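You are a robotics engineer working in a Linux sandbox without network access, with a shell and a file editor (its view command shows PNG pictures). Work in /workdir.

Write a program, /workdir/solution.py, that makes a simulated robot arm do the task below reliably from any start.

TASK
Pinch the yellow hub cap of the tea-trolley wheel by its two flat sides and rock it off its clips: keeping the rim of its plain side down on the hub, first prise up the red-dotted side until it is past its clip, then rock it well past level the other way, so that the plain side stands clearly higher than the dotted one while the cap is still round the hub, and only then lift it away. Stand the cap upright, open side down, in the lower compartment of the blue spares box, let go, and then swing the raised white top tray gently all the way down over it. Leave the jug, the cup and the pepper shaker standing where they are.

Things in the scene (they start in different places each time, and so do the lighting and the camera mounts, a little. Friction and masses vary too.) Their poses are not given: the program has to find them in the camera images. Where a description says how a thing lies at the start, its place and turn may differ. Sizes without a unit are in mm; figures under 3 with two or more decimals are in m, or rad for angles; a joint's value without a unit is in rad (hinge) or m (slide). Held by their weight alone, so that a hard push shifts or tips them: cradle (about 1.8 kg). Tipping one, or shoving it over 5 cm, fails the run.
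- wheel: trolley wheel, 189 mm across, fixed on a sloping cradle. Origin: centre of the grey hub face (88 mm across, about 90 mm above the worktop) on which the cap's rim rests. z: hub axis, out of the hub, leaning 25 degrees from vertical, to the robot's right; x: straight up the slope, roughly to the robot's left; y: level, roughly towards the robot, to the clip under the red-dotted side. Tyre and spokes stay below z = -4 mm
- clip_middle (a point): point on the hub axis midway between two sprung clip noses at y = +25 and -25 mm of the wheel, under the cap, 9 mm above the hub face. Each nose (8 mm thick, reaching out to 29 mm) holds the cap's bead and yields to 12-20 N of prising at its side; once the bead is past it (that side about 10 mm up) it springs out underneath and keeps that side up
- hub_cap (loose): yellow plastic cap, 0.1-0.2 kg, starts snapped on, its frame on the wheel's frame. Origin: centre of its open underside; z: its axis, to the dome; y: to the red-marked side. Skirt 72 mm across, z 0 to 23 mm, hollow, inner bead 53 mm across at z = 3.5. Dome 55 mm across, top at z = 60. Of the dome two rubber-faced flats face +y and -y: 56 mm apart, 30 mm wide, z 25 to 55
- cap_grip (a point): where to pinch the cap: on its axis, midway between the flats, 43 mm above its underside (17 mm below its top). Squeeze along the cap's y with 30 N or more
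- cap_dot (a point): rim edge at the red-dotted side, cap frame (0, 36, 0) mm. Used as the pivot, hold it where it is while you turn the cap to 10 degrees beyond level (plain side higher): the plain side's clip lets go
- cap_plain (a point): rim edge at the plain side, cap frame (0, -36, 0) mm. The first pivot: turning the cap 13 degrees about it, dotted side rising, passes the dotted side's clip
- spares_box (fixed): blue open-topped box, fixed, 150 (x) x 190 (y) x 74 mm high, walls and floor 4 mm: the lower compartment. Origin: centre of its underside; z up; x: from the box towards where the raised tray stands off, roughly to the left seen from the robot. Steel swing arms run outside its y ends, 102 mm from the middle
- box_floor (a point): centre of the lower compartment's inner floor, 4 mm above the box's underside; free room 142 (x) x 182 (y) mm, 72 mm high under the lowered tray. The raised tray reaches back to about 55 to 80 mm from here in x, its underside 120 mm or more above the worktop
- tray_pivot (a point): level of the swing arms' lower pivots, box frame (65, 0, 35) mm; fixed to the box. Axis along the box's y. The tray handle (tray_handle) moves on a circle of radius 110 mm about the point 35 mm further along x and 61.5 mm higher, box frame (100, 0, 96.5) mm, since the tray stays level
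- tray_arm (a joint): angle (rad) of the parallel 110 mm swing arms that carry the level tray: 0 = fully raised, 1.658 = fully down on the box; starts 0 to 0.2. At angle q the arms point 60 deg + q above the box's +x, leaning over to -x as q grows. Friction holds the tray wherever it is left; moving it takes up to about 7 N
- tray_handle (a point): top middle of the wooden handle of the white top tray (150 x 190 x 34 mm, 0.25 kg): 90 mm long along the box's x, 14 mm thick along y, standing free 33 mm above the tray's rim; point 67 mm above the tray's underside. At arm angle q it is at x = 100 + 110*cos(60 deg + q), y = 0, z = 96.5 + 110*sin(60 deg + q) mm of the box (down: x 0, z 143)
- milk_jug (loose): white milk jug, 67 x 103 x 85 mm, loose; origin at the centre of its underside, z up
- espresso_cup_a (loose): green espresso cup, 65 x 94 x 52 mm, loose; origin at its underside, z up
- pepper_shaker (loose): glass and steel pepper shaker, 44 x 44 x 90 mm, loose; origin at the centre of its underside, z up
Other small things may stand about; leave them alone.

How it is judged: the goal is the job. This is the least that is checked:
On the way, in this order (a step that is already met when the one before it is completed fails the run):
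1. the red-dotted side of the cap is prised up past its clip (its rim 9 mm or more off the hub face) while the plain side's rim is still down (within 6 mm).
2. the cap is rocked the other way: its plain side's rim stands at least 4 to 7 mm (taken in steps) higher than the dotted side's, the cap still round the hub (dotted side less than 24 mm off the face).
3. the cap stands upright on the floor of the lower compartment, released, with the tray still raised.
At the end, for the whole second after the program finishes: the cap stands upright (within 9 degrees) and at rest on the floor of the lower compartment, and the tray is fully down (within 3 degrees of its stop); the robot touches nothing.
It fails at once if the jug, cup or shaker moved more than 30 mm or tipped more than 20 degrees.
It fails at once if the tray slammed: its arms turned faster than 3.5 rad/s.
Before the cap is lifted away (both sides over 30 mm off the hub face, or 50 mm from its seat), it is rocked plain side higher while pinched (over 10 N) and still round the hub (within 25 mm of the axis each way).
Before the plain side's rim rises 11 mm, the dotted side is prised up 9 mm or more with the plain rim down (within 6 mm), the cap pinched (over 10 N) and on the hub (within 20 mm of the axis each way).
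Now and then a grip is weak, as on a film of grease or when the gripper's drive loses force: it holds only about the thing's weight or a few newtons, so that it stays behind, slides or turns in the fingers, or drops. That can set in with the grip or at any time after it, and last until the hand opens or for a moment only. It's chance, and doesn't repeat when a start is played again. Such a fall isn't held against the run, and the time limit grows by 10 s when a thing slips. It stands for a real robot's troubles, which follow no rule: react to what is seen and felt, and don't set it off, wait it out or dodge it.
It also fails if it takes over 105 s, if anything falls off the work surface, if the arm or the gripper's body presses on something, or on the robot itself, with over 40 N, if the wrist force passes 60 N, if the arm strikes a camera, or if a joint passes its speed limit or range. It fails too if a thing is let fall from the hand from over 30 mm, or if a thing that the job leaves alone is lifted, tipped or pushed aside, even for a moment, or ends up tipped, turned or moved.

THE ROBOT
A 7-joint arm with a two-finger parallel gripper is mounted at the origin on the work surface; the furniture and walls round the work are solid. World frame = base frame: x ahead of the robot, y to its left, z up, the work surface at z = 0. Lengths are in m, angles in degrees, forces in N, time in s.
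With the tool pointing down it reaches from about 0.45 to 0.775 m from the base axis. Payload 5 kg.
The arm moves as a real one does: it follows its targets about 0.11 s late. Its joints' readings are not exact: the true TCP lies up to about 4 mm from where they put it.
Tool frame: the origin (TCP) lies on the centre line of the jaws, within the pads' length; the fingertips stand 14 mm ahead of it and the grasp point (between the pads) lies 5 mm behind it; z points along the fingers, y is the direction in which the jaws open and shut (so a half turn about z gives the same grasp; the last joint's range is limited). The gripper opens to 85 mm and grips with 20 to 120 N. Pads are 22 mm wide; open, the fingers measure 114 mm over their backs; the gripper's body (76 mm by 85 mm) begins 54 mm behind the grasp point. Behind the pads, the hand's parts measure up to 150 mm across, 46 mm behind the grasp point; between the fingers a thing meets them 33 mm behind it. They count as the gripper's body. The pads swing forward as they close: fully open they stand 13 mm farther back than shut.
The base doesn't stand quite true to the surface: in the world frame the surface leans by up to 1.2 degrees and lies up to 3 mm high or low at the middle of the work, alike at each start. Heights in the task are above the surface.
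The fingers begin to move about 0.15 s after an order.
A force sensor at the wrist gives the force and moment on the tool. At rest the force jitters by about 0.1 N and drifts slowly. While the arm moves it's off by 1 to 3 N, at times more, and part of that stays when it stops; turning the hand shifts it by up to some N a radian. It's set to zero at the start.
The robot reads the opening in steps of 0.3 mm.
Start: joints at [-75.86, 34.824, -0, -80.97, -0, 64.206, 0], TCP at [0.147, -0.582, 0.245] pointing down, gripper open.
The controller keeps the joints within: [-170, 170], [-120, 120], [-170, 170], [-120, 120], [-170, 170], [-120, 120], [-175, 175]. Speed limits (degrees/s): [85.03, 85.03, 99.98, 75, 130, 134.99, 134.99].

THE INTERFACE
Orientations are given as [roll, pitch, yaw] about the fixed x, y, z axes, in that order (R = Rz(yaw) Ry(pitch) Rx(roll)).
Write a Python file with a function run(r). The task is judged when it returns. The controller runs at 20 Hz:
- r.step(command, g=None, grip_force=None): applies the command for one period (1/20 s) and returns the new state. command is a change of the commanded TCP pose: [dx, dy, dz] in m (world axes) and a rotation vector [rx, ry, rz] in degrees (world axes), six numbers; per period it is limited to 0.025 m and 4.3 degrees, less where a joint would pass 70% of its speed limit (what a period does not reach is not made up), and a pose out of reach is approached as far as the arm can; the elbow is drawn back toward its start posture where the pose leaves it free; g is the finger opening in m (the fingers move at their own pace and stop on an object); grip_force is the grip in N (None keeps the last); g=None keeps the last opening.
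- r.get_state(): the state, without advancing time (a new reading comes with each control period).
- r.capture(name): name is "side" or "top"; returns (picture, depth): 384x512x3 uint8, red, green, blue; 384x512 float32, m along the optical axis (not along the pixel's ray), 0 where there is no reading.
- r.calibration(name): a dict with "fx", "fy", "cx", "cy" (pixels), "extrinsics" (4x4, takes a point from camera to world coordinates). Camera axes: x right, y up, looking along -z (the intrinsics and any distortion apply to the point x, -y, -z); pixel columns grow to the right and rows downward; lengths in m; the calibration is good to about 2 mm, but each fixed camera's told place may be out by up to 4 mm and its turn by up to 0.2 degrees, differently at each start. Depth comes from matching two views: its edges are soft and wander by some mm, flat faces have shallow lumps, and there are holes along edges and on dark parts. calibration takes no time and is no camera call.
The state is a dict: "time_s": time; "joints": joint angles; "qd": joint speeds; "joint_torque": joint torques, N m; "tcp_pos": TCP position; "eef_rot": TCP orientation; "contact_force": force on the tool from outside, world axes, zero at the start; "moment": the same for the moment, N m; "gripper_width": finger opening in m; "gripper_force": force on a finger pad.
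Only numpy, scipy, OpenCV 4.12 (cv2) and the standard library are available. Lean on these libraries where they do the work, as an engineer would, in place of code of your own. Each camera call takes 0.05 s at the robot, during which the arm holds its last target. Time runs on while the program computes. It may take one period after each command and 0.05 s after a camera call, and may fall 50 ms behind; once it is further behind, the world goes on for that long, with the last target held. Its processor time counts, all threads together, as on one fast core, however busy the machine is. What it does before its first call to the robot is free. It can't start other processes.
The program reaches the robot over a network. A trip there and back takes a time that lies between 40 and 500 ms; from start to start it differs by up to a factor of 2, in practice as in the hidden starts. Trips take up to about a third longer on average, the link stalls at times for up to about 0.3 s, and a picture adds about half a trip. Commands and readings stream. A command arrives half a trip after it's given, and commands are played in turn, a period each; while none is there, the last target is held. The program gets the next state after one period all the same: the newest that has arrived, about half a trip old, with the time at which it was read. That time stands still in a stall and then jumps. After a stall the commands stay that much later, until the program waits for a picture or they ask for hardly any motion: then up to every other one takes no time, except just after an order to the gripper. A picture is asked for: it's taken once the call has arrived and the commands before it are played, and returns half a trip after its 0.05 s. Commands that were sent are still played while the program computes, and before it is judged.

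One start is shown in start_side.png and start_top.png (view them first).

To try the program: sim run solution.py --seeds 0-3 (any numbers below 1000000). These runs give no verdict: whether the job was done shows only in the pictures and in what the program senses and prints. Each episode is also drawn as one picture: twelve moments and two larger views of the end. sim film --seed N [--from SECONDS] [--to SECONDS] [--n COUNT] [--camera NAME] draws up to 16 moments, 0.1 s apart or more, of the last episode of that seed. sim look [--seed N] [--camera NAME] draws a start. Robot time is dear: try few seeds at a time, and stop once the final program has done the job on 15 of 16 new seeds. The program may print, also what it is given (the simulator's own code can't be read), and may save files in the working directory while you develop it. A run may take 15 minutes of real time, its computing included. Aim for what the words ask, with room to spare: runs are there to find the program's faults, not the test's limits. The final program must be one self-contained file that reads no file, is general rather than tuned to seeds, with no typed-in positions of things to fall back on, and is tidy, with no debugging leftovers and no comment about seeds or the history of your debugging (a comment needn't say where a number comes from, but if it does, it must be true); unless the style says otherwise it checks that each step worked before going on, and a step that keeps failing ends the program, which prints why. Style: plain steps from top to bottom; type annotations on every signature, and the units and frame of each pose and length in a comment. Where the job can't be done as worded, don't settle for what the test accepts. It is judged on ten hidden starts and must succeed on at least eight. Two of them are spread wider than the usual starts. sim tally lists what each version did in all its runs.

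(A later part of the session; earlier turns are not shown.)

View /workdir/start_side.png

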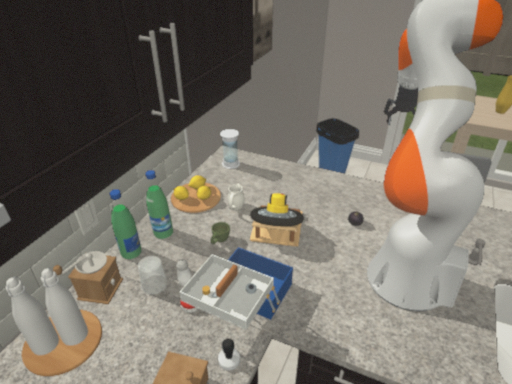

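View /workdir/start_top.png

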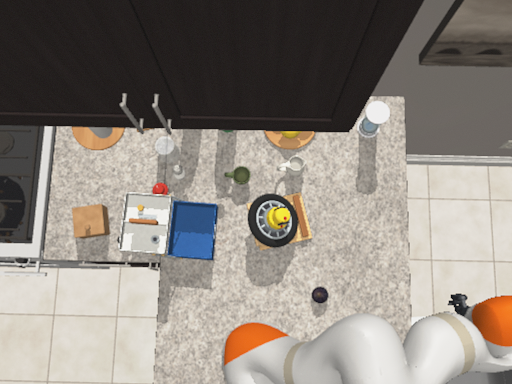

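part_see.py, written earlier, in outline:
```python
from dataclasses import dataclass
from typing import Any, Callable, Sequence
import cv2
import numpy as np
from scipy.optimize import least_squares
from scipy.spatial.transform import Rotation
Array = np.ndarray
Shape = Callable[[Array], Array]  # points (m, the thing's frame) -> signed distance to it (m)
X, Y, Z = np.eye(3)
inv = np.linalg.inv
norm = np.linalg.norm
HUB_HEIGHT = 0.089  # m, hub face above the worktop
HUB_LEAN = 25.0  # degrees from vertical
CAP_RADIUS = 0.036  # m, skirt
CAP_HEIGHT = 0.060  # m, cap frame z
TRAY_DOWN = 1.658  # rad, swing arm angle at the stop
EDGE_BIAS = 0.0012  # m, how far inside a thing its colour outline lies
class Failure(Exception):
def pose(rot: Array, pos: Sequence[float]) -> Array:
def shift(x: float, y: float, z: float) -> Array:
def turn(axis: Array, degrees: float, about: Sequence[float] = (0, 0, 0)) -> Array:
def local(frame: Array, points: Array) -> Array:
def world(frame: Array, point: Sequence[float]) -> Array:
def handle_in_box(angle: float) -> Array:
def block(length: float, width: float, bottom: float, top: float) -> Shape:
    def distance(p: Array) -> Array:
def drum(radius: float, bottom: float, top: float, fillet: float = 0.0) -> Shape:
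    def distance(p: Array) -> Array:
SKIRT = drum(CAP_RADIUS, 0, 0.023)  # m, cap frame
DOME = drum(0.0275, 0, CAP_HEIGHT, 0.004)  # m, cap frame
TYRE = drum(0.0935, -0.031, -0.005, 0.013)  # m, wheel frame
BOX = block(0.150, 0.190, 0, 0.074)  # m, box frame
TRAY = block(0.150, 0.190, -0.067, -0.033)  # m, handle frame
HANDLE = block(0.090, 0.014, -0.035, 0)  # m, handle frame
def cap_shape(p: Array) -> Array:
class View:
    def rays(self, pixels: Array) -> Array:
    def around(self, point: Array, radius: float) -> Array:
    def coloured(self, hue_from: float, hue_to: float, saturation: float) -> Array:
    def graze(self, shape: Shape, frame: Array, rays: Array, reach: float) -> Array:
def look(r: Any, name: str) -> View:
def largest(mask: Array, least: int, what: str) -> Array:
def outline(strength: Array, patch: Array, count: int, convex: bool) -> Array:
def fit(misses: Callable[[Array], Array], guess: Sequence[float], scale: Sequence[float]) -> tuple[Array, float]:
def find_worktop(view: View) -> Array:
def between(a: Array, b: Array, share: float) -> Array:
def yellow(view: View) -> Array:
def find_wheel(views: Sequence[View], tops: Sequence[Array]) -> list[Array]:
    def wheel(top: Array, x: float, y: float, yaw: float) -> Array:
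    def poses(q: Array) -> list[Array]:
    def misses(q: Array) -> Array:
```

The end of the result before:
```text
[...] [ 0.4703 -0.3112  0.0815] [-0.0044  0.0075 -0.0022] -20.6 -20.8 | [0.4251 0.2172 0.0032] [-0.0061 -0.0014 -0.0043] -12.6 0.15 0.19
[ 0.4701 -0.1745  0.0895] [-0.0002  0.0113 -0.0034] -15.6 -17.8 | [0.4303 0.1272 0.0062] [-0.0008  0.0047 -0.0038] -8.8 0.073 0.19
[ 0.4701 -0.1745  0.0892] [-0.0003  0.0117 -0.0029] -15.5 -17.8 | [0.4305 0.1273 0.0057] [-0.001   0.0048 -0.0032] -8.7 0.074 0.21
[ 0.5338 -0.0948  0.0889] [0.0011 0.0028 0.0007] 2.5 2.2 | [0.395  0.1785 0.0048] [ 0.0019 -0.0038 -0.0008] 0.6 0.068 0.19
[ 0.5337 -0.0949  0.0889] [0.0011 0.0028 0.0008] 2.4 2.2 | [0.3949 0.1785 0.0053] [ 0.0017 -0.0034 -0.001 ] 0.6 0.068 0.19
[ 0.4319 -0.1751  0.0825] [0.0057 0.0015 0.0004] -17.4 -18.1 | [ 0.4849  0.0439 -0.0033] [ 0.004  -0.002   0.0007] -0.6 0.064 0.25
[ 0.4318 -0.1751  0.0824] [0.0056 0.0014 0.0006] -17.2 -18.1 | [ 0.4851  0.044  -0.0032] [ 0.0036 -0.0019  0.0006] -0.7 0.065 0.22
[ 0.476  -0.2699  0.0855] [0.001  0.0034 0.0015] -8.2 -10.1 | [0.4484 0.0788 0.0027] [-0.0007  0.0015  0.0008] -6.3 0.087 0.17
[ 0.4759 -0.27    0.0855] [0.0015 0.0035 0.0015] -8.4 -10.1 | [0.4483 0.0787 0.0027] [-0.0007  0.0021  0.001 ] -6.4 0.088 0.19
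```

```bash
cd /workdir; sim run exp1.py --seeds 2; cat > show.py <<'E'
import pickle,sys,glob,numpy as np,os
from part_see import *
np.set_printoptions(precision=1,suppress=True,linewidth=200,floatmode='fixed',sign=' ')
f=sys.argv[1] if len(sys.argv)>1 and sys.argv[1]!='-' else max(glob.glob('data/e*.pkl'),key=os.path.getmtime)
n=int(sys.argv[2]) if len(sys.argv)>2 else 4
d=pickle.load(open(f,'rb'));W=d['W'];L=d['L']
def tcp(s): return pose(Rotation.from_euler('xyz',s['eef_rot'],degrees=True).as_matrix(),s['tcp_pos'])
T=tcp(L[0][4]);G=inv(shift(0,0,.039)@turn(Y,180))
for i,(tag,c,g,gf,s) in enumerate(L):
    T=pose(Rotation.from_rotvec(c[3:],degrees=True).as_matrix()@T[:3,:3],T[:3,3]+c[:3])
    if i%n or (tag=='go' and i<80):continue
    A=inv(W)@T@G;B=inv(W)@tcp(s)@G;rv=lambda A:Rotation.from_matrix(A[:3,:3]).as_rotvec(degrees=True)
    print(tag,'%.2f'%s['time_s'],A[:3,3]*1e3,'%.1f'%rv(A)[0],B[:3,3]*1e3,'%.1f'%rv(B)[0],'F',W[:3,:3].T@(s['contact_force']-d['F0']),'M',W[:3,:3].T@(s['moment']-d['M0'])*10,'w%.1f %.0f'%(s['gripper_width']*1e3,s['gripper_force']))
print(d['F0'],d['M0'])
E
python3 show.py
```

```text
seed 2: ran (42.62 s, 0.09 s of it while the program computed)
  peaks (forces smoothed over 0.04 s; joint_speed as a share of its limit): {'wrist_N': 44.78, 'joint_speed': 0.21}
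seed 2 drawn, picture: /workdir/pics/film_7_2.png
1 run
go 4.96 [  0.0   0.0  25.6] -0.0 [-7.0 -0.0 31.5] -0.0 F [ 0.1  0.5 -0.4] M [ 0.0 -0.3  0.0] w85.5 0
go 5.18 [  0.0   0.0  17.3] -0.0 [-0.1 -0.0 29.8] -0.0 F [-0.2  0.0  0.1] M [ 0.0 -0.0  0.0] w85.5 0
go 5.38 [ 0.0  0.0  8.2] -0.0 [-0.0 -0.0 25.9] -0.0 F [-0.0  0.3 -0.1] M [ 0.0 -0.0  0.1] w85.5 0
go 5.58 [ 0.0  0.0  1.6] -0.0 [-0.0  0.0 18.3] -0.0 F [ 0.3  0.6  0.1] M [ 0.0  0.0 -0.0] w85.5 0
go 5.78 [ 0.0  0.0 -0.0] -0.0 [ 0.0 -0.0  9.2] -0.0 F [-0.2 -0.1  0.4] M [-0.0  0.0 -0.0] w85.5 0
go 5.97 [ 0.0  0.0 -0.0] -0.0 [ 0.0  0.0  2.3] 0.0 F [ 0.1  0.3 -0.4] M [-0.0  0.0 -0.0] w85.5 0
go 6.15 [ 0.0  0.0 -0.0] -0.0 [-0.0  0.0  0.2] 0.0 F [ 0.1  0.2 -0.2] M [-0.0  0.0  0.0] w85.5 0
go 6.38 [ 0.0  0.0 -0.0] -0.0 [-0.0  0.0 -0.0] -0.0 F [ 0.0  0.1 -0.0] M [ 0.0  0.0 -0.0] w85.5 0
go 6.57 [ 0.0  0.0 -0.0] -0.0 [-0.0  0.0 -0.0] 0.0 F [-0.0  0.1 -0.0] M [ 0.0 -0.0 -0.0] w85.5 0
close 6.75 [ 0.0  0.0 -0.0] -0.0 [-0.0  0.0 -0.0] 0.0 F [-0.0  0.1  0.0] M [-0.0  0.0 -0.0] w85.5 0
close 6.97 [ 0.0  0.0 -0.0] -0.0 [-0.0 -0.0 -0.0] -0.0 F [-0.1  0.0  0.0] M [ 0.1  0.1 -0.0] w85.5 0
close 7.17 [ 0.0  0.0 -0.0] -0.0 [-0.0  0.0 -0.0] -0.0 F [ 0.0  0.0 -0.0] M [ 0.0  0.1  0.0] w85.5 0
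close 7.38 [ 0.0  0.0 -0.0] -0.0 [ 0.0  0.0 -0.0] -0.0 F [-0.1  0.1 -0.1] M [ 0.1 -0.0 -0.0] w79.8 0
close 7.58 [ 0.0  0.0 -0.0] -0.0 [-0.0 -0.0  0.0] -0.0 F [-0.0  0.0 -0.1] M [ 0.0 -0.0 -0.0] w72.3 0
close 7.78 [ 0.0  0.0 -0.0] -0.0 [ 0.0  0.0 -0.0] 0.0 F [ 0.0 -0.0 -0.0] M [-0.1  0.0  0.0] w71.2 0
close 7.97 [ 0.0  0.0 -0.0] -0.0 [-0.0 -0.0  0.0] -0.0 F [-0.1  0.1  0.1] M [-0.0  0.1 -0.0] w69.7 0
close 8.18 [ 0.0  0.0 -0.0] -0.0 [ 0.0  0.0 -0.0] -0.0 F [-0.1  0.0 -0.0] M [ 0.0  0.0 -0.0] w68.6 0
close 8.38 [ 0.0  0.0 -0.0] -0.0 [-0.0  0.0  0.0] -0.0 F [-0.1  0.1 -0.0] M [ 0.0  0.0 -0.0] w67.2 0
close 8.57 [ 0.0  0.1 -0.0] -0.0 [-0.0  0.0  0.0] -0.0 F [-0.0  0.0 -0.1] M [-0.0  0.0 -0.1] w66.0 0
close 8.76 [ 0.0  0.1 -0.0] -0.0 [ 0.0  0.0  0.0] 0.0 F [-0.0  0.1 -0.0] M [-0.0  0.1 -0.1] w64.9 0
close 8.98 [ 0.0  0.1 -0.0] -0.0 [ 0.0  0.0 -0.0] 0.0 F [-0.0  0.0  0.1] M [-0.1  0.1 -0.0] w63.4 0
close 9.17 [ 0.0  0.1 -0.0] -0.0 [-0.0  0.1 -0.0] 0.0 F [-0.1  1.1  1.0] M [ 2.2  0.2 -0.1] w62.3 0
close 9.38 [ 0.0  0.1 -0.0] -0.0 [-0.0  0.2  0.0] 0.0 F [-0.2  2.1  2.2] M [ 4.7  0.2 -0.2] w60.8 1
close 9.57 [ 0.0  0.3 -0.0] -0.0 [ 0.0  0.3  0.0] 0.0 F [-0.0  4.8  5.1] M [10.6 -0.1 -0.5] w59.7 2
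close 9.78 [ 0.0  0.7 -0.0] -0.0 [ 0.1  0.6  0.0] 0.1 F [ 0.6  5.8  5.0] M [12.6 -1.1 -0.6] w58.5 3
close 9.96 [ 0.0  1.0 -0.0] -0.0 [ 0.1  0.6  0.0] 0.1 F [ 1.0  7.7  7.1] M [16.3 -1.6 -0.8] w57.4 4
close 10.18 [ 0.0  1.4 -0.0] -0.0 [ 0.1  0.9  0.1] 0.0 F [  2.4   6.0  10.3] M [11.5 -4.5 -1.5] w56.0 14
close 10.38 [ 0.0  1.7 -0.0] -0.0 [ 0.1  1.0  0.2] 0.0 F [ 2.7  1.3  7.5] M [ 2.0 -5.1 -1.0] w56.0 20
close 10.56 [ 0.0  1.7 -0.0] -0.0 [ 0.1  1.1  0.2] -0.0 F [ 2.1 -1.2  5.8] M [-2.4 -4.3 -0.2] w56.0 20
close 10.78 [ 0.0  1.7 -0.0] -0.0 [ 0.0  1.4  0.2] -0.0 F [ 1.2 -1.2  5.4] M [-2.3 -2.6 -0.0] w55.7 20
close 10.97 [ 0.0  1.6 -0.0] -0.0 [-0.0  1.4  0.2] -0.0 F [ 1.3 -1.0  5.8] M [-1.5 -2.9 -0.2] w55.7 20
close 11.18 [ 0.0  1.6 -0.0] -0.0 [-0.0  1.5  0.2] -0.0 F [ 1.3 -0.4  6.2] M [-0.7 -2.9 -0.2] w55.7 20
close 11.37 [ 0.0  1.6 -0.0] -0.0 [-0.0  1.4  0.2] -0.0 F [ 1.3 -0.2  6.3] M [-0.1 -2.9 -0.2] w55.7 20
close 11.58 [ 0.0  1.6 -0.0] -0.0 [ 0.0  1.4  0.2] -0.0 F [ 1.2 -0.1  6.3] M [ 0.2 -2.8 -0.2] w55.7 20
firm 11.78 [ 0.0  1.6 -0.0] -0.0 [ 0.0  1.5  0.1] -0.0 F [ 1.4  0.2  6.4] M [ 0.4 -2.9 -0.1] w55.7 20
firm 11.97 [ 0.0  1.6 -0.0] -0.0 [-0.0  1.5  0.3] -0.0 F [  2.9   4.1  22.5] M [ 6.8 -7.0 -0.4] w54.8 70
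firm 12.18 [ 0.0  1.6 -0.0] -0.0 [-0.0  1.4  0.4] -0.0 F [  2.8   2.5  16.6] M [ 5.5 -6.0 -0.4] w54.8 70
firm 12.38 [ 0.0  1.6 -0.0] -0.0 [-0.0  1.4  0.4] -0.0 F [  2.8   2.5  16.6] M [ 5.5 -6.0 -0.5] w54.8 70
firm 12.57 [ 0.0  1.6 -0.0] -0.0 [-0.0  1.4  0.4] -0.0 F [  2.8   2.4  16.6] M [ 5.6 -6.0 -0.4] w54.8 70
wx 13.30 [ 0.4  1.6 -0.0] -0.0 [ 0.0  1.4  0.5] -0.0 F [  2.8   2.5  16.7] M [ 5.5 -6.0 -0.4] w54.8 70
wx 13.52 [ 0.8  1.6 -0.0] -0.0 [ 0.0  1.4  0.4] -0.0 F [  2.7   2.5  16.6] M [ 5.5 -5.9 -0.4] w54.8 70
wx 13.72 [ 0.8  1.6 -0.0] -0.0 [ 0.1  1.4  0.4] -0.0 F [-2.8  2.1 13.6] M [ 5.9  4.8  0.2] w54.8 71
wx 13.91 [ 0.8  1.6 -0.0] -0.0 [ 0.4  1.4  0.3] -0.0 F [-3.3  1.0 10.4] M [ 3.1  5.7  0.1] w54.8 71
wx 14.11 [ 0.8  1.6 -0.0] -0.0 [ 0.4  1.4  0.3] -0.0 F [-3.3  0.9 10.4] M [ 3.1  5.7  0.0] w54.8 71
wx 14.32 [ 0.8  1.6 -0.0] -0.0 [ 0.4  1.3  0.4] -0.0 F [-3.2  1.0 10.5] M [ 2.9  5.8 -0.1] w54.8 71
wx 14.50 [ 0.8  1.6 -0.0] -0.0 [ 0.4  1.4  0.4] -0.0 F [-3.3  1.0 10.6] M [ 2.9  5.6 -0.0] w54.8 71
wx 14.71 [ 0.1  1.6 -0.0] -0.0 [ 0.4  1.4  0.3] -0.0 F [-3.1  1.0 10.5] M [ 2.9  5.6 -0.0] w54.8 71
wx 14.91 [ 0.0  1.6 -0.0] -0.0 [ 0.4  1.3  0.4] -0.0 F [-1.8  1.0 11.1] M [ 2.6  2.8 -0.2] w54.8 71
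wx 15.09 [ 0.0  1.6 -0.0] -0.0 [ 0.3  1.4  0.4] -0.0 F [  4.5   1.3  13.8] M [ 2.1 -9.5 -0.3] w54.8 72
wx 15.32 [ 0.0  1.6 -0.0] -0.0 [ 0.2  1.4  0.3] -0.0 F [  5.2   1.2  14.1] M [  2.0 -10.7  -0.4] w54.8 72
wy 15.51 [ 0.0  1.7 -0.0] -0.0 [ 0.2  1.4  0.4] -0.0 F [  5.3   1.2  14.0] M [  2.1 -10.7  -0.5] w54.8 72
wy 15.72 [ 0.0  2.4 -0.0] -0.0 [ 0.2  1.4  0.3] -0.0 F [  5.2   1.1  14.1] M [  2.1 -10.7  -0.5] w54.8 72
wy 15.92 [ 0.0  2.4 -0.0] -0.0 [ 0.2  1.4  0.3] -0.0 F [ 5.0 -0.1 13.1] M [ -0.2 -10.0  -0.4] w54.8 72
wy 16.10 [ 0.0  2.4 -0.0] -0.0 [ 0.1  1.8  0.3] -0.1 F [ 3.1 -3.0 10.2] M [-5.4 -6.7 -0.1] w54.8 71
wy 16.30 [ 0.0  2.4 -0.0] -0.0 [-0.0  1.9  0.4] -0.1 F [ 3.3 -3.2 10.4] M [-5.2 -7.1 -0.1] w54.8 71
wy 16.50 [ 0.0  2.4 -0.0] -0.0 [ 0.0  1.9  0.4] -0.1 F [ 3.2 -3.3 10.3] M [-5.3 -7.1 -0.1] w54.8 71
wy 16.72 [ 0.0  2.4 -0.0] -0.0 [ 0.1  1.9  0.4] -0.1 F [ 3.3 -3.2 10.3] M [-5.2 -7.1 -0.2] w54.8 71
wy 16.79 [ 0.0  2.0 -0.0] -0.0 [ 0.0  1.9  0.3] -0.1 F [ 3.3 -3.3 10.3] M [-5.3 -7.1 -0.2] w54.8 71
wy 17.12 [ 0.0  1.6 -0.0] -0.0 [ 0.1  1.9  0.3] -0.1 F [ 3.4 -3.2 10.3] M [-5.3 -7.1 -0.2] w54.8 71
wy 17.31 [ 0.0  1.6 -0.0] -0.0 [ 0.2  1.8  0.3] -0.0 F [  3.8   1.5  12.8] M [ 3.2 -7.8 -0.2] w54.8 72
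wy 17.51 [ 0.0  1.6 -0.0] -0.0 [ 0.2  1.7  0.3] 0.0 F [  3.8   5.9  15.7] M [10.8 -7.8 -0.3] w54.8 72
wy 17.71 [ 0.0  1.6 -0.0] -0.0 [ 0.1  1.7  0.3] 0.0 F [  3.6   5.9  15.8] M [10.9 -7.7 -0.3] w54.8 72
wz 17.91 [ 0.0  1.6 -0.4] -0.0 [ 0.1  1.7  0.3] 0.0 F [  3.7   6.1  16.0] M [11.1 -7.6 -0.4] w54.8 72
wz 18.11 [ 0.0  1.6 -0.8] -0.0 [ 0.1  1.7  0.3] 0.0 F [  3.6   6.2  16.0] M [11.2 -7.3 -0.4] w54.8 72
wz 18.31 [ 0.0  1.6 -0.8] -0.0 [ 0.0  1.7  0.2] 0.0 F [  5.6   8.7  28.9] M [ 17.0 -10.7  -0.5] w54.8 73
wz 18.51 [ 0.0  1.6 -0.8] -0.0 [ 0.0  1.6  0.1] 0.0 F [  7.4  12.3  41.1] M [ 24.5 -14.3  -0.4] w54.8 74
wz 18.71 [ 0.0  1.6 -0.8] -0.0 [ 0.1  1.6  0.1] 0.0 F [  7.8  12.8  41.8] M [ 25.7 -14.9  -0.6] w54.8 75
wz 18.91 [ 0.0  1.6 -0.8] -0.0 [ 0.1  1.7  0.1] 0.0 F [  7.5  12.9  42.0] M [ 25.8 -14.5  -0.6] w54.8 75
wz 18.97 [ 0.0  1.6 -0.8] -0.0 [ 0.1  1.7  0.1] 0.0 F [  7.7  12.9  41.9] M [ 25.8 -14.5  -0.7] w54.8 75
wz 19.32 [ 0.0  1.6 -0.1] -0.0 [ 0.1  1.6  0.1] 0.0 F [  7.5  13.0  42.2] M [ 26.0 -14.2  -0.8] w54.8 75
wz 19.49 [ 0.0  1.6 -0.0] -0.0 [ 0.1  1.6  0.1] 0.0 F [  7.0  12.8  40.6] M [ 25.4 -13.5  -0.7] w54.8 75
wz 19.70 [ 0.0  1.6 -0.0] -0.0 [ 0.0  1.6  0.3] 0.0 F [  3.5   6.8  18.8] M [12.9 -7.3 -0.6] w54.8 72
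wz 19.91 [ 0.0  1.6 -0.0] -0.0 [ 0.1  1.7  0.3] 0.0 F [  3.0   5.8  16.0] M [10.8 -6.3 -0.5] w54.8 72
up 20.11 [ 0.0  1.6  0.0] -0.0 [ 0.0  1.7  0.3] 0.0 F [  3.0   5.8  16.0] M [10.7 -6.3 -0.5] w54.8 72
up 20.31 [ 0.1  1.8  0.5] 0.5 [ 0.0  1.7  0.3] 0.0 F [  3.1   5.8  16.2] M [10.7 -6.3 -0.5] w54.8 72
up 20.51 [ 0.1  1.9  1.1] 0.9 [ 0.1  1.7  0.3] 0.0 F [  2.6   5.1  12.7] M [ 8.2 -5.5 -0.4] w54.8 72
up 20.70 [ 0.2  1.9  1.4] 1.4 [ 0.1  1.8  0.6] 0.4 F [ 1.7  2.7  2.8] M [ 1.1 -3.3 -0.5] w54.8 73
up 20.92 [ 0.2  2.0  1.6] 1.9 [ 0.1  2.0  0.9] 0.9 F [-0.7  1.9 -3.3] M [-0.6  1.1  0.1] w54.8 74
up 21.11 [ 0.2  2.0  1.7] 2.4 [ 0.2  2.1  1.2] 1.4 F [-0.5  2.7 -3.5] M [ 1.5  1.1 -0.1] w54.8 74
up 21.29 [ 0.2  2.0  1.9] 2.8 [ 0.2  2.1  1.5] 1.8 F [ 0.2  2.7 -1.6] M [ 1.4 -0.1 -0.6] w54.8 74
up 21.51 [ 0.2  2.1  2.1] 3.3 [ 0.2  2.1  1.7] 2.3 F [ 1.0  3.2  2.2] M [ 1.6 -2.0 -0.8] w54.8 75
up 21.70 [ 0.2  2.1  2.3] 3.8 [ 0.2  2.1  2.0] 2.7 F [ 1.7  3.8  6.0] M [ 2.4 -3.4 -0.7] w54.8 75
up 21.91 [ 0.3  2.2  2.7] 4.2 [ 0.2  2.2  2.2] 3.2 F [ 2.0  3.9  8.7] M [ 3.7 -4.1 -0.6] w54.8 75
up 22.12 [ 0.3  2.2  3.0] 4.7 [ 0.2  2.2  2.5] 3.7 F [ 2.1  3.7  8.6] M [ 3.3 -4.3 -0.9] w54.8 76
up 22.31 [ 0.3  2.3  3.4] 5.2 [ 0.3  2.2  2.8] 4.2 F [ 2.2  3.1  6.0] M [ 1.1 -4.2 -0.9] w54.8 75
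up 22.50 [ 0.4  2.3  3.7] 5.6 [ 0.3  2.2  3.1] 4.6 F [ 1.7  2.2  6.0] M [ 1.1 -3.9 -1.0] w54.8 75
up 22.70 [ 0.4  2.3  4.0] 6.1 [ 0.4  2.3  3.4] 5.1 F [ 1.6  1.5  4.8] M [ 0.5 -3.3 -1.1] w54.8 75
up 22.92 [ 0.4  2.3  4.3] 6.6 [ 0.4  2.3  3.8] 5.6 F [ 1.0  1.4  3.3] M [ 1.2 -2.5 -1.1] w54.8 75
up 23.12 [ 0.5  2.3  4.5] 7.1 [ 0.4  2.3  4.1] 6.1 F [ 1.0  1.3  4.2] M [ 1.1 -2.6 -1.0] w54.8 75
up 23.31 [ 0.5  2.3  4.8] 7.5 [ 0.4  2.3  4.4] 6.5 F [ 1.2  1.5  3.8] M [ 1.0 -2.5 -1.2] w54.8 75
up 23.52 [ 0.5  2.3  5.1] 8.0 [ 0.5  2.3  4.7] 7.0 F [ 0.9  1.7  5.3] M [ 1.6 -2.0 -0.9] w54.8 75
up 23.69 [ 0.5  2.3  5.4] 8.5 [ 0.5  2.3  4.9] 7.4 F [ 0.9  1.4  7.2] M [ 3.0 -1.9 -0.8] w54.8 75
up 23.92 [ 0.5  2.3  5.7] 8.9 [ 0.5  2.3  5.2] 7.9 F [ 0.7  1.9  5.9] M [ 1.8 -1.8 -0.6] w54.8 75
up 24.12 [ 0.6  2.3  6.0] 9.4 [ 0.5  2.3  5.6] 8.4 F [ 0.8  1.1  5.6] M [ 2.1 -1.2 -0.7] w54.8 75
up 24.31 [ 0.6  2.2  6.3] 9.9 [ 0.5  2.2  5.8] 8.9 F [ 0.0  0.8  4.6] M [ 1.6 -0.4 -0.1] w54.8 75
up 24.50 [ 0.6  2.2  6.6] 10.4 [ 0.5  2.2  6.2] 9.3 F [ 0.3  0.7  7.4] M [ 3.2 -0.9 -0.2] w54.8 75
up 24.71 [ 0.6  2.2  7.0] 10.8 [ 0.5  2.2  6.5] 9.8 F [-0.0  0.9  6.2] M [ 2.3 -0.6  0.0] w54.8 75
up 24.91 [ 0.6  2.1  7.3] 11.3 [ 0.5  2.0  6.7] 10.2 F [ 0.5 -0.4  3.6] M [-2.9 -0.8  0.5] w54.8 75
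up 25.12 [ 0.6  2.0  7.5] 11.8 [ 0.5  1.9  7.0] 10.7 F [ 0.2 -1.2  2.1] M [-5.7 -0.6  1.0] w54.8 75
up 25.31 [ 0.6  1.9  7.7] 12.2 [ 0.5  2.0  7.3] 11.2 F [ 0.2 -1.1  1.8] M [-5.4 -0.7  1.0] w54.8 75
up 25.52 [ 0.6  1.9  8.0] 12.7 [ 0.5  1.9  7.6] 11.7 F [ 0.3 -0.3  3.0] M [-3.9 -0.7  0.9] w54.8 75
up 25.70 [ 0.6  1.8  8.2] 13.2 [ 0.6  1.8  7.8] 12.1 F [ 0.5  0.4  4.4] M [-2.3 -0.9  0.9] w54.8 75
up 25.91 [ 0.6  1.7  8.5] 13.6 [ 0.6  1.7  8.2] 12.6 F [ 1.0 -0.8  6.3] M [-3.8 -2.2  0.8] w54.8 75
up 26.12 [ 0.6  1.7  8.8] 14.0 [ 0.6  1.6  8.4] 13.1 F [ 1.0 -0.4  7.1] M [-2.8 -2.4  0.7] w54.8 75
up 26.31 [ 0.7  1.6  8.8] 14.0 [ 0.6  1.5  8.8] 13.5 F [ 1.1 -0.5  7.9] M [-2.8 -2.6  0.5] w54.8 75
up 26.52 [ 0.7  1.6  8.9] 14.0 [ 0.6  1.4  9.0] 13.9 F [ 1.1 -0.5  7.6] M [-2.4 -2.3  0.5] w54.8 75
up 26.72 [ 0.7  1.6  8.9] 14.0 [ 0.7  1.3  9.1] 14.0 F [ 0.9 -0.9  6.2] M [-3.8 -2.4  0.5] w54.8 75
back 27.47 [ 0.7  1.6  9.0] 13.8 [ 0.7  1.4  9.1] 14.0 F [ 0.4 -1.4  4.1] M [-5.7 -1.4  0.9] w54.8 75
back 27.66 [ 0.7  1.5  9.4] 13.2 [ 0.7  1.4  9.1] 14.0 F [ 0.5 -1.4  4.0] M [-5.7 -1.4  0.8] w54.8 75
back 27.86 [ 0.7  1.3  9.8] 12.6 [ 0.6  1.3  9.1] 13.8 F [-0.5 -2.2  0.1] M [-8.4  0.5  1.2] w54.8 75
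back 28.06 [  0.7   1.2  10.2] 12.0 [ 0.7  1.3  9.3] 13.3 F [-0.7 -2.9 -5.7] M [-11.2  -0.1   1.5] w54.8 74
back 28.26 [  0.7   1.1  10.6] 11.3 [ 0.7  1.2  9.6] 12.6 F [-0.4 -3.4 -5.2] M [-11.7  -0.2   1.5] w54.8 74
back 28.46 [  0.7   0.9  11.0] 10.7 [  0.7   0.9  10.1] 12.0 F [-0.2 -4.1 -3.9] M [-12.6  -0.2   1.5] w54.8 75
back 28.67 [  0.7   0.8  11.4] 10.1 [  0.7   0.7  10.5] 11.3 F [-0.4 -4.3 -3.9] M [-12.6   0.1   1.5] w54.8 75
back 28.86 [  0.7   0.6  11.7] 9.4 [  0.7   0.6  10.9] 10.7 F [-0.2 -4.2 -3.4] M [-12.6   0.0   1.4] w54.8 75
back 29.05 [  0.7   0.5  12.1] 8.8 [  0.7   0.5  11.3] 10.2 F [-0.3 -3.8 -1.3] M [-10.6  -0.1   1.3] w54.8 75
back 29.26 [  0.7   0.3  12.5] 8.2 [  0.7   0.4  11.7] 9.5 F [-0.4 -2.4 -1.4] M [-8.1  0.2  1.1] w54.8 75
back 29.46 [  0.7   0.3  12.9] 7.6 [  0.7   0.4  12.1] 8.9 F [-0.5 -1.3 -1.6] M [-5.0  0.5  1.0] w54.8 75
back 29.66 [  0.7   0.2  13.3] 6.9 [  0.7   0.3  12.5] 8.3 F [-0.8  0.0 -1.6] M [-2.4  1.2  0.9] w54.8 75
back 29.86 [  0.7   0.1  13.7] 6.3 [  0.6   0.3  12.8] 7.7 F [-1.2  0.1 -1.8] M [-1.8  1.5  0.8] w54.8 75
back 30.06 [  0.6   0.1  14.1] 5.7 [  0.7   0.2  13.2] 7.0 F [-1.0  0.0 -1.8] M [-1.7  1.5  0.8] w54.8 75
back 30.23 [  0.6   0.1  14.5] 5.0 [  0.6   0.2  13.6] 6.5 F [-0.8  0.2 -1.8] M [-1.6  1.5  0.7] w54.8 75
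back 30.47 [  0.6   0.0  14.9] 4.4 [  0.6   0.1  14.0] 5.7 F [-1.0  0.1 -1.6] M [-1.4  1.5  0.6] w54.8 75
back 30.65 [  0.6   0.0  15.3] 3.8 [  0.5   0.1  14.4] 5.2 F [-1.0  0.3 -1.7] M [-1.2  1.5  0.5] w54.8 75
back 30.87 [ 0.6 -0.0 15.7] 3.2 [  0.5   0.1  14.8] 4.5 F [-0.9  0.1 -1.7] M [-1.0  1.5  0.5] w54.8 75
back 31.06 [ 0.5 -0.0 16.1] 2.5 [  0.5   0.0  15.2] 3.9 F [-1.0 -0.1 -1.8] M [-0.9  1.5  0.5] w54.8 75
back 31.27 [ 0.5 -0.0 16.5] 1.9 [  0.5   0.0  15.6] 3.2 F [-0.9 -0.2 -1.9] M [-0.8  1.5  0.4] w54.8 75
back 31.47 [ 0.5 -0.1 16.9] 1.3 [ 0.5 -0.0 16.0] 2.6 F [-0.9 -0.0 -1.8] M [-0.6  1.5  0.3] w54.8 75
back 31.67 [ 0.5 -0.1 17.2] 0.6 [ 0.5 -0.0 16.4] 2.0 F [-0.9 -0.2 -1.7] M [-0.5  1.6  0.2] w54.8 75
back 31.85 [ 0.5 -0.1 17.6] 0.0 [ 0.4 -0.0 16.8] 1.4 F [-0.8 -0.1 -1.9] M [-0.3  1.6  0.2] w54.8 75
back 32.07 [ 0.4 -0.1 18.0] -0.6 [ 0.4 -0.0 17.2] 0.7 F [-0.9  0.1 -1.8] M [-0.2  1.6  0.1] w54.8 75
back 32.26 [ 0.4 -0.0 18.4] -1.3 [ 0.4 -0.1 17.6] 0.1 F [-0.9  0.0 -1.7] M [-0.0  1.5  0.0] w54.8 75
back 32.46 [ 0.4 -0.0 18.8] -1.9 [ 0.4 -0.1 18.0] -0.5 F [-0.8  0.2 -1.8] M [ 0.2  1.5 -0.0] w54.8 75
back 32.65 [ 0.4 -0.0 19.2] -2.5 [ 0.4 -0.0 18.3] -1.1 F [-1.2  0.3 -1.8] M [ 0.2  1.5 -0.2] w54.8 75
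back 32.85 [  0.4   0.0  19.6] -3.1 [ 0.4 -0.0 18.7] -1.7 F [-0.7  0.3 -1.7] M [ 0.4  1.5 -0.2] w54.8 75
back 33.04 [  0.4   0.0  20.0] -3.8 [ 0.4 -0.0 19.1] -2.3 F [-0.8  0.2 -1.6] M [ 0.6  1.5 -0.2] w54.8 75
back 33.26 [  0.3   0.1  20.4] -4.4 [  0.4   0.1  19.5] -3.0 F [-0.9  0.1 -1.5] M [ 0.7  1.6 -0.3] w54.8 75
back 33.47 [  0.3   0.1  20.8] -5.0 [  0.3   0.1  19.9] -3.6 F [-0.8 -0.0 -1.5] M [ 0.8  1.5 -0.5] w54.8 75
back 33.67 [  0.3   0.1  21.2] -5.7 [  0.3   0.1  20.3] -4.3 F [-0.8  0.3 -1.6] M [ 1.0  1.5 -0.5] w54.8 75
back 33.86 [  0.3   0.2  21.6] -6.3 [  0.3   0.1  20.7] -4.9 F [-1.0  0.4 -1.7] M [ 1.1  1.5 -0.5] w54.8 75
back 34.06 [  0.3   0.2  22.0] -6.9 [  0.3   0.2  21.1] -5.5 F [-0.8 -0.1 -1.5] M [ 1.3  1.5 -0.6] w54.8 75
back 34.24 [  0.2   0.3  22.4] -7.5 [  0.2   0.2  21.4] -6.1 F [-1.0 -0.3 -1.7] M [ 1.4  1.5 -0.7] w54.8 75
back 34.46 [  0.2   0.3  22.8] -8.2 [  0.3   0.2  21.9] -6.8 F [-1.0 -0.0 -1.7] M [ 1.6  1.5 -0.7] w54.8 75
back 34.67 [  0.2   0.4  23.2] -8.8 [  0.2   0.3  22.3] -7.4 F [-0.9  0.1 -1.8] M [ 1.7  1.5 -0.8] w54.8 75
back 34.85 [  0.2   0.5  23.5] -9.4 [  0.1   0.3  22.6] -7.9 F [-1.0  0.1 -1.6] M [ 1.9  1.5 -0.8] w54.8 75
back 35.05 [  0.2   0.5  23.9] -10.1 [  0.2   0.4  23.0] -8.5 F [-1.1  0.3 -1.7] M [ 2.0  1.5 -1.0] w54.8 75
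back 35.27 [  0.2   0.6  24.3] -10.7 [  0.2   0.4  23.4] -9.2 F [-0.9 -0.1 -1.5] M [ 2.2  1.4 -1.1] w54.8 75
back 35.45 [  0.1   0.6  24.5] -11.0 [  0.1   0.5  23.8] -9.8 F [-0.7  0.3 -1.8] M [ 2.3  1.5 -1.1] w54.8 75
back 35.66 [  0.1   0.7  24.5] -11.0 [  0.1   0.6  24.2] -10.5 F [-0.8  0.2 -1.8] M [ 2.5  1.4 -1.2] w54.8 75
back 35.87 [  0.1   0.7  24.5] -11.0 [  0.1   0.7  24.5] -11.0 F [-0.7  0.0 -1.7] M [ 2.7  1.5 -1.2] w54.8 75
back 36.06 [  0.1   0.7  24.5] -11.0 [  0.1   0.7  24.5] -11.0 F [-0.8  0.0 -1.6] M [ 2.6  1.4 -1.3] w54.8 75
lift 36.79 [  0.1   0.7  25.7] -11.0 [  0.0   0.7  24.5] -11.0 F [-0.8 -0.0 -1.7] M [ 2.6  1.4 -1.2] w54.8 75
lift 36.99 [  0.1   0.7  28.2] -11.0 [  0.0   0.7  24.5] -11.0 F [-0.8  0.0 -1.7] M [ 2.5  1.5 -1.3] w54.8 75
lift 37.20 [  0.0   0.7  30.6] -11.0 [  0.1   0.7  25.7] -11.0 F [-1.1  0.1 -1.8] M [ 2.6  1.5 -1.3] w54.8 75
lift 37.40 [  0.0   0.7  33.1] -11.0 [  0.0   0.7  28.1] -11.0 F [-0.6  0.3 -1.8] M [ 2.6  1.4 -1.2] w54.8 75
lift 37.59 [  0.0   0.7  35.5] -11.0 [-0.0  0.7 30.5] -11.0 F [-0.9  0.0 -1.4] M [ 2.6  1.5 -1.2] w54.8 75
lift 37.59 [-0.0  0.7 38.0] -11.0 [-0.0  0.7 30.5] -11.0 F [-0.9  0.0 -1.4] M [ 2.6  1.5 -1.2] w54.8 75
lift 38.00 [-0.0  0.7 40.4] -11.0 [-0.0  0.7 34.3] -11.0 F [-0.8  0.1 -1.7] M [ 2.6  1.4 -1.2] w54.8 75
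lift 38.17 [-0.0  0.7 42.9] -11.0 [-0.0  0.7 35.9] -11.0 F [-0.8 -0.0 -1.8] M [ 2.6  1.4 -1.3] w54.8 75
lift 38.39 [-0.1  0.7 45.3] -11.0 [  0.0   0.7  38.5] -11.0 F [-0.8  0.1 -1.6] M [ 2.6  1.4 -1.2] w54.8 75
lift 38.59 [-0.1  0.7 47.8] -11.0 [-0.1  0.7 41.0] -11.0 F [-0.6  0.1 -1.6] M [ 2.6  1.4 -1.2] w54.8 75
lift 38.79 [-0.1  0.7 50.2] -11.0 [-0.1  0.7 43.4] -11.0 F [-0.7  0.2 -1.9] M [ 2.6  1.5 -1.2] w54.8 75
lift 38.99 [-0.1  0.7 52.7] -11.0 [-0.1  0.7 45.8] -11.0 F [-0.9  0.2 -1.7] M [ 2.6  1.4 -1.3] w54.8 75
lift 39.19 [-0.1  0.7 54.5] -11.0 [-0.1  0.7 48.3] -11.0 F [-0.7  0.2 -1.7] M [ 2.6  1.5 -1.3] w54.8 75
lift 39.40 [-0.1  0.7 54.5] -11.0 [-0.1  0.7 50.9] -11.0 F [-0.8  0.2 -1.6] M [ 2.6  1.5 -1.2] w54.8 75
lift 39.58 [-0.1  0.7 54.5] -11.0 [-0.2  0.7 53.1] -11.0 F [-1.1  0.2 -1.7] M [ 2.6  1.4 -1.2] w54.8 75
lift 39.79 [-0.1  0.7 54.5] -11.0 [-0.1  0.7 54.5] -11.0 F [-0.9  0.1 -1.6] M [ 2.6  1.5 -1.2] w54.8 75
lift 39.98 [-0.1  0.7 54.5] -11.0 [-0.2  0.7 54.5] -11.0 F [-1.0  0.1 -1.7] M [ 2.6  1.4 -1.2] w54.8 75
[-0.1 -0.3 -0.2] [-0.5  0.1  0.0]
```

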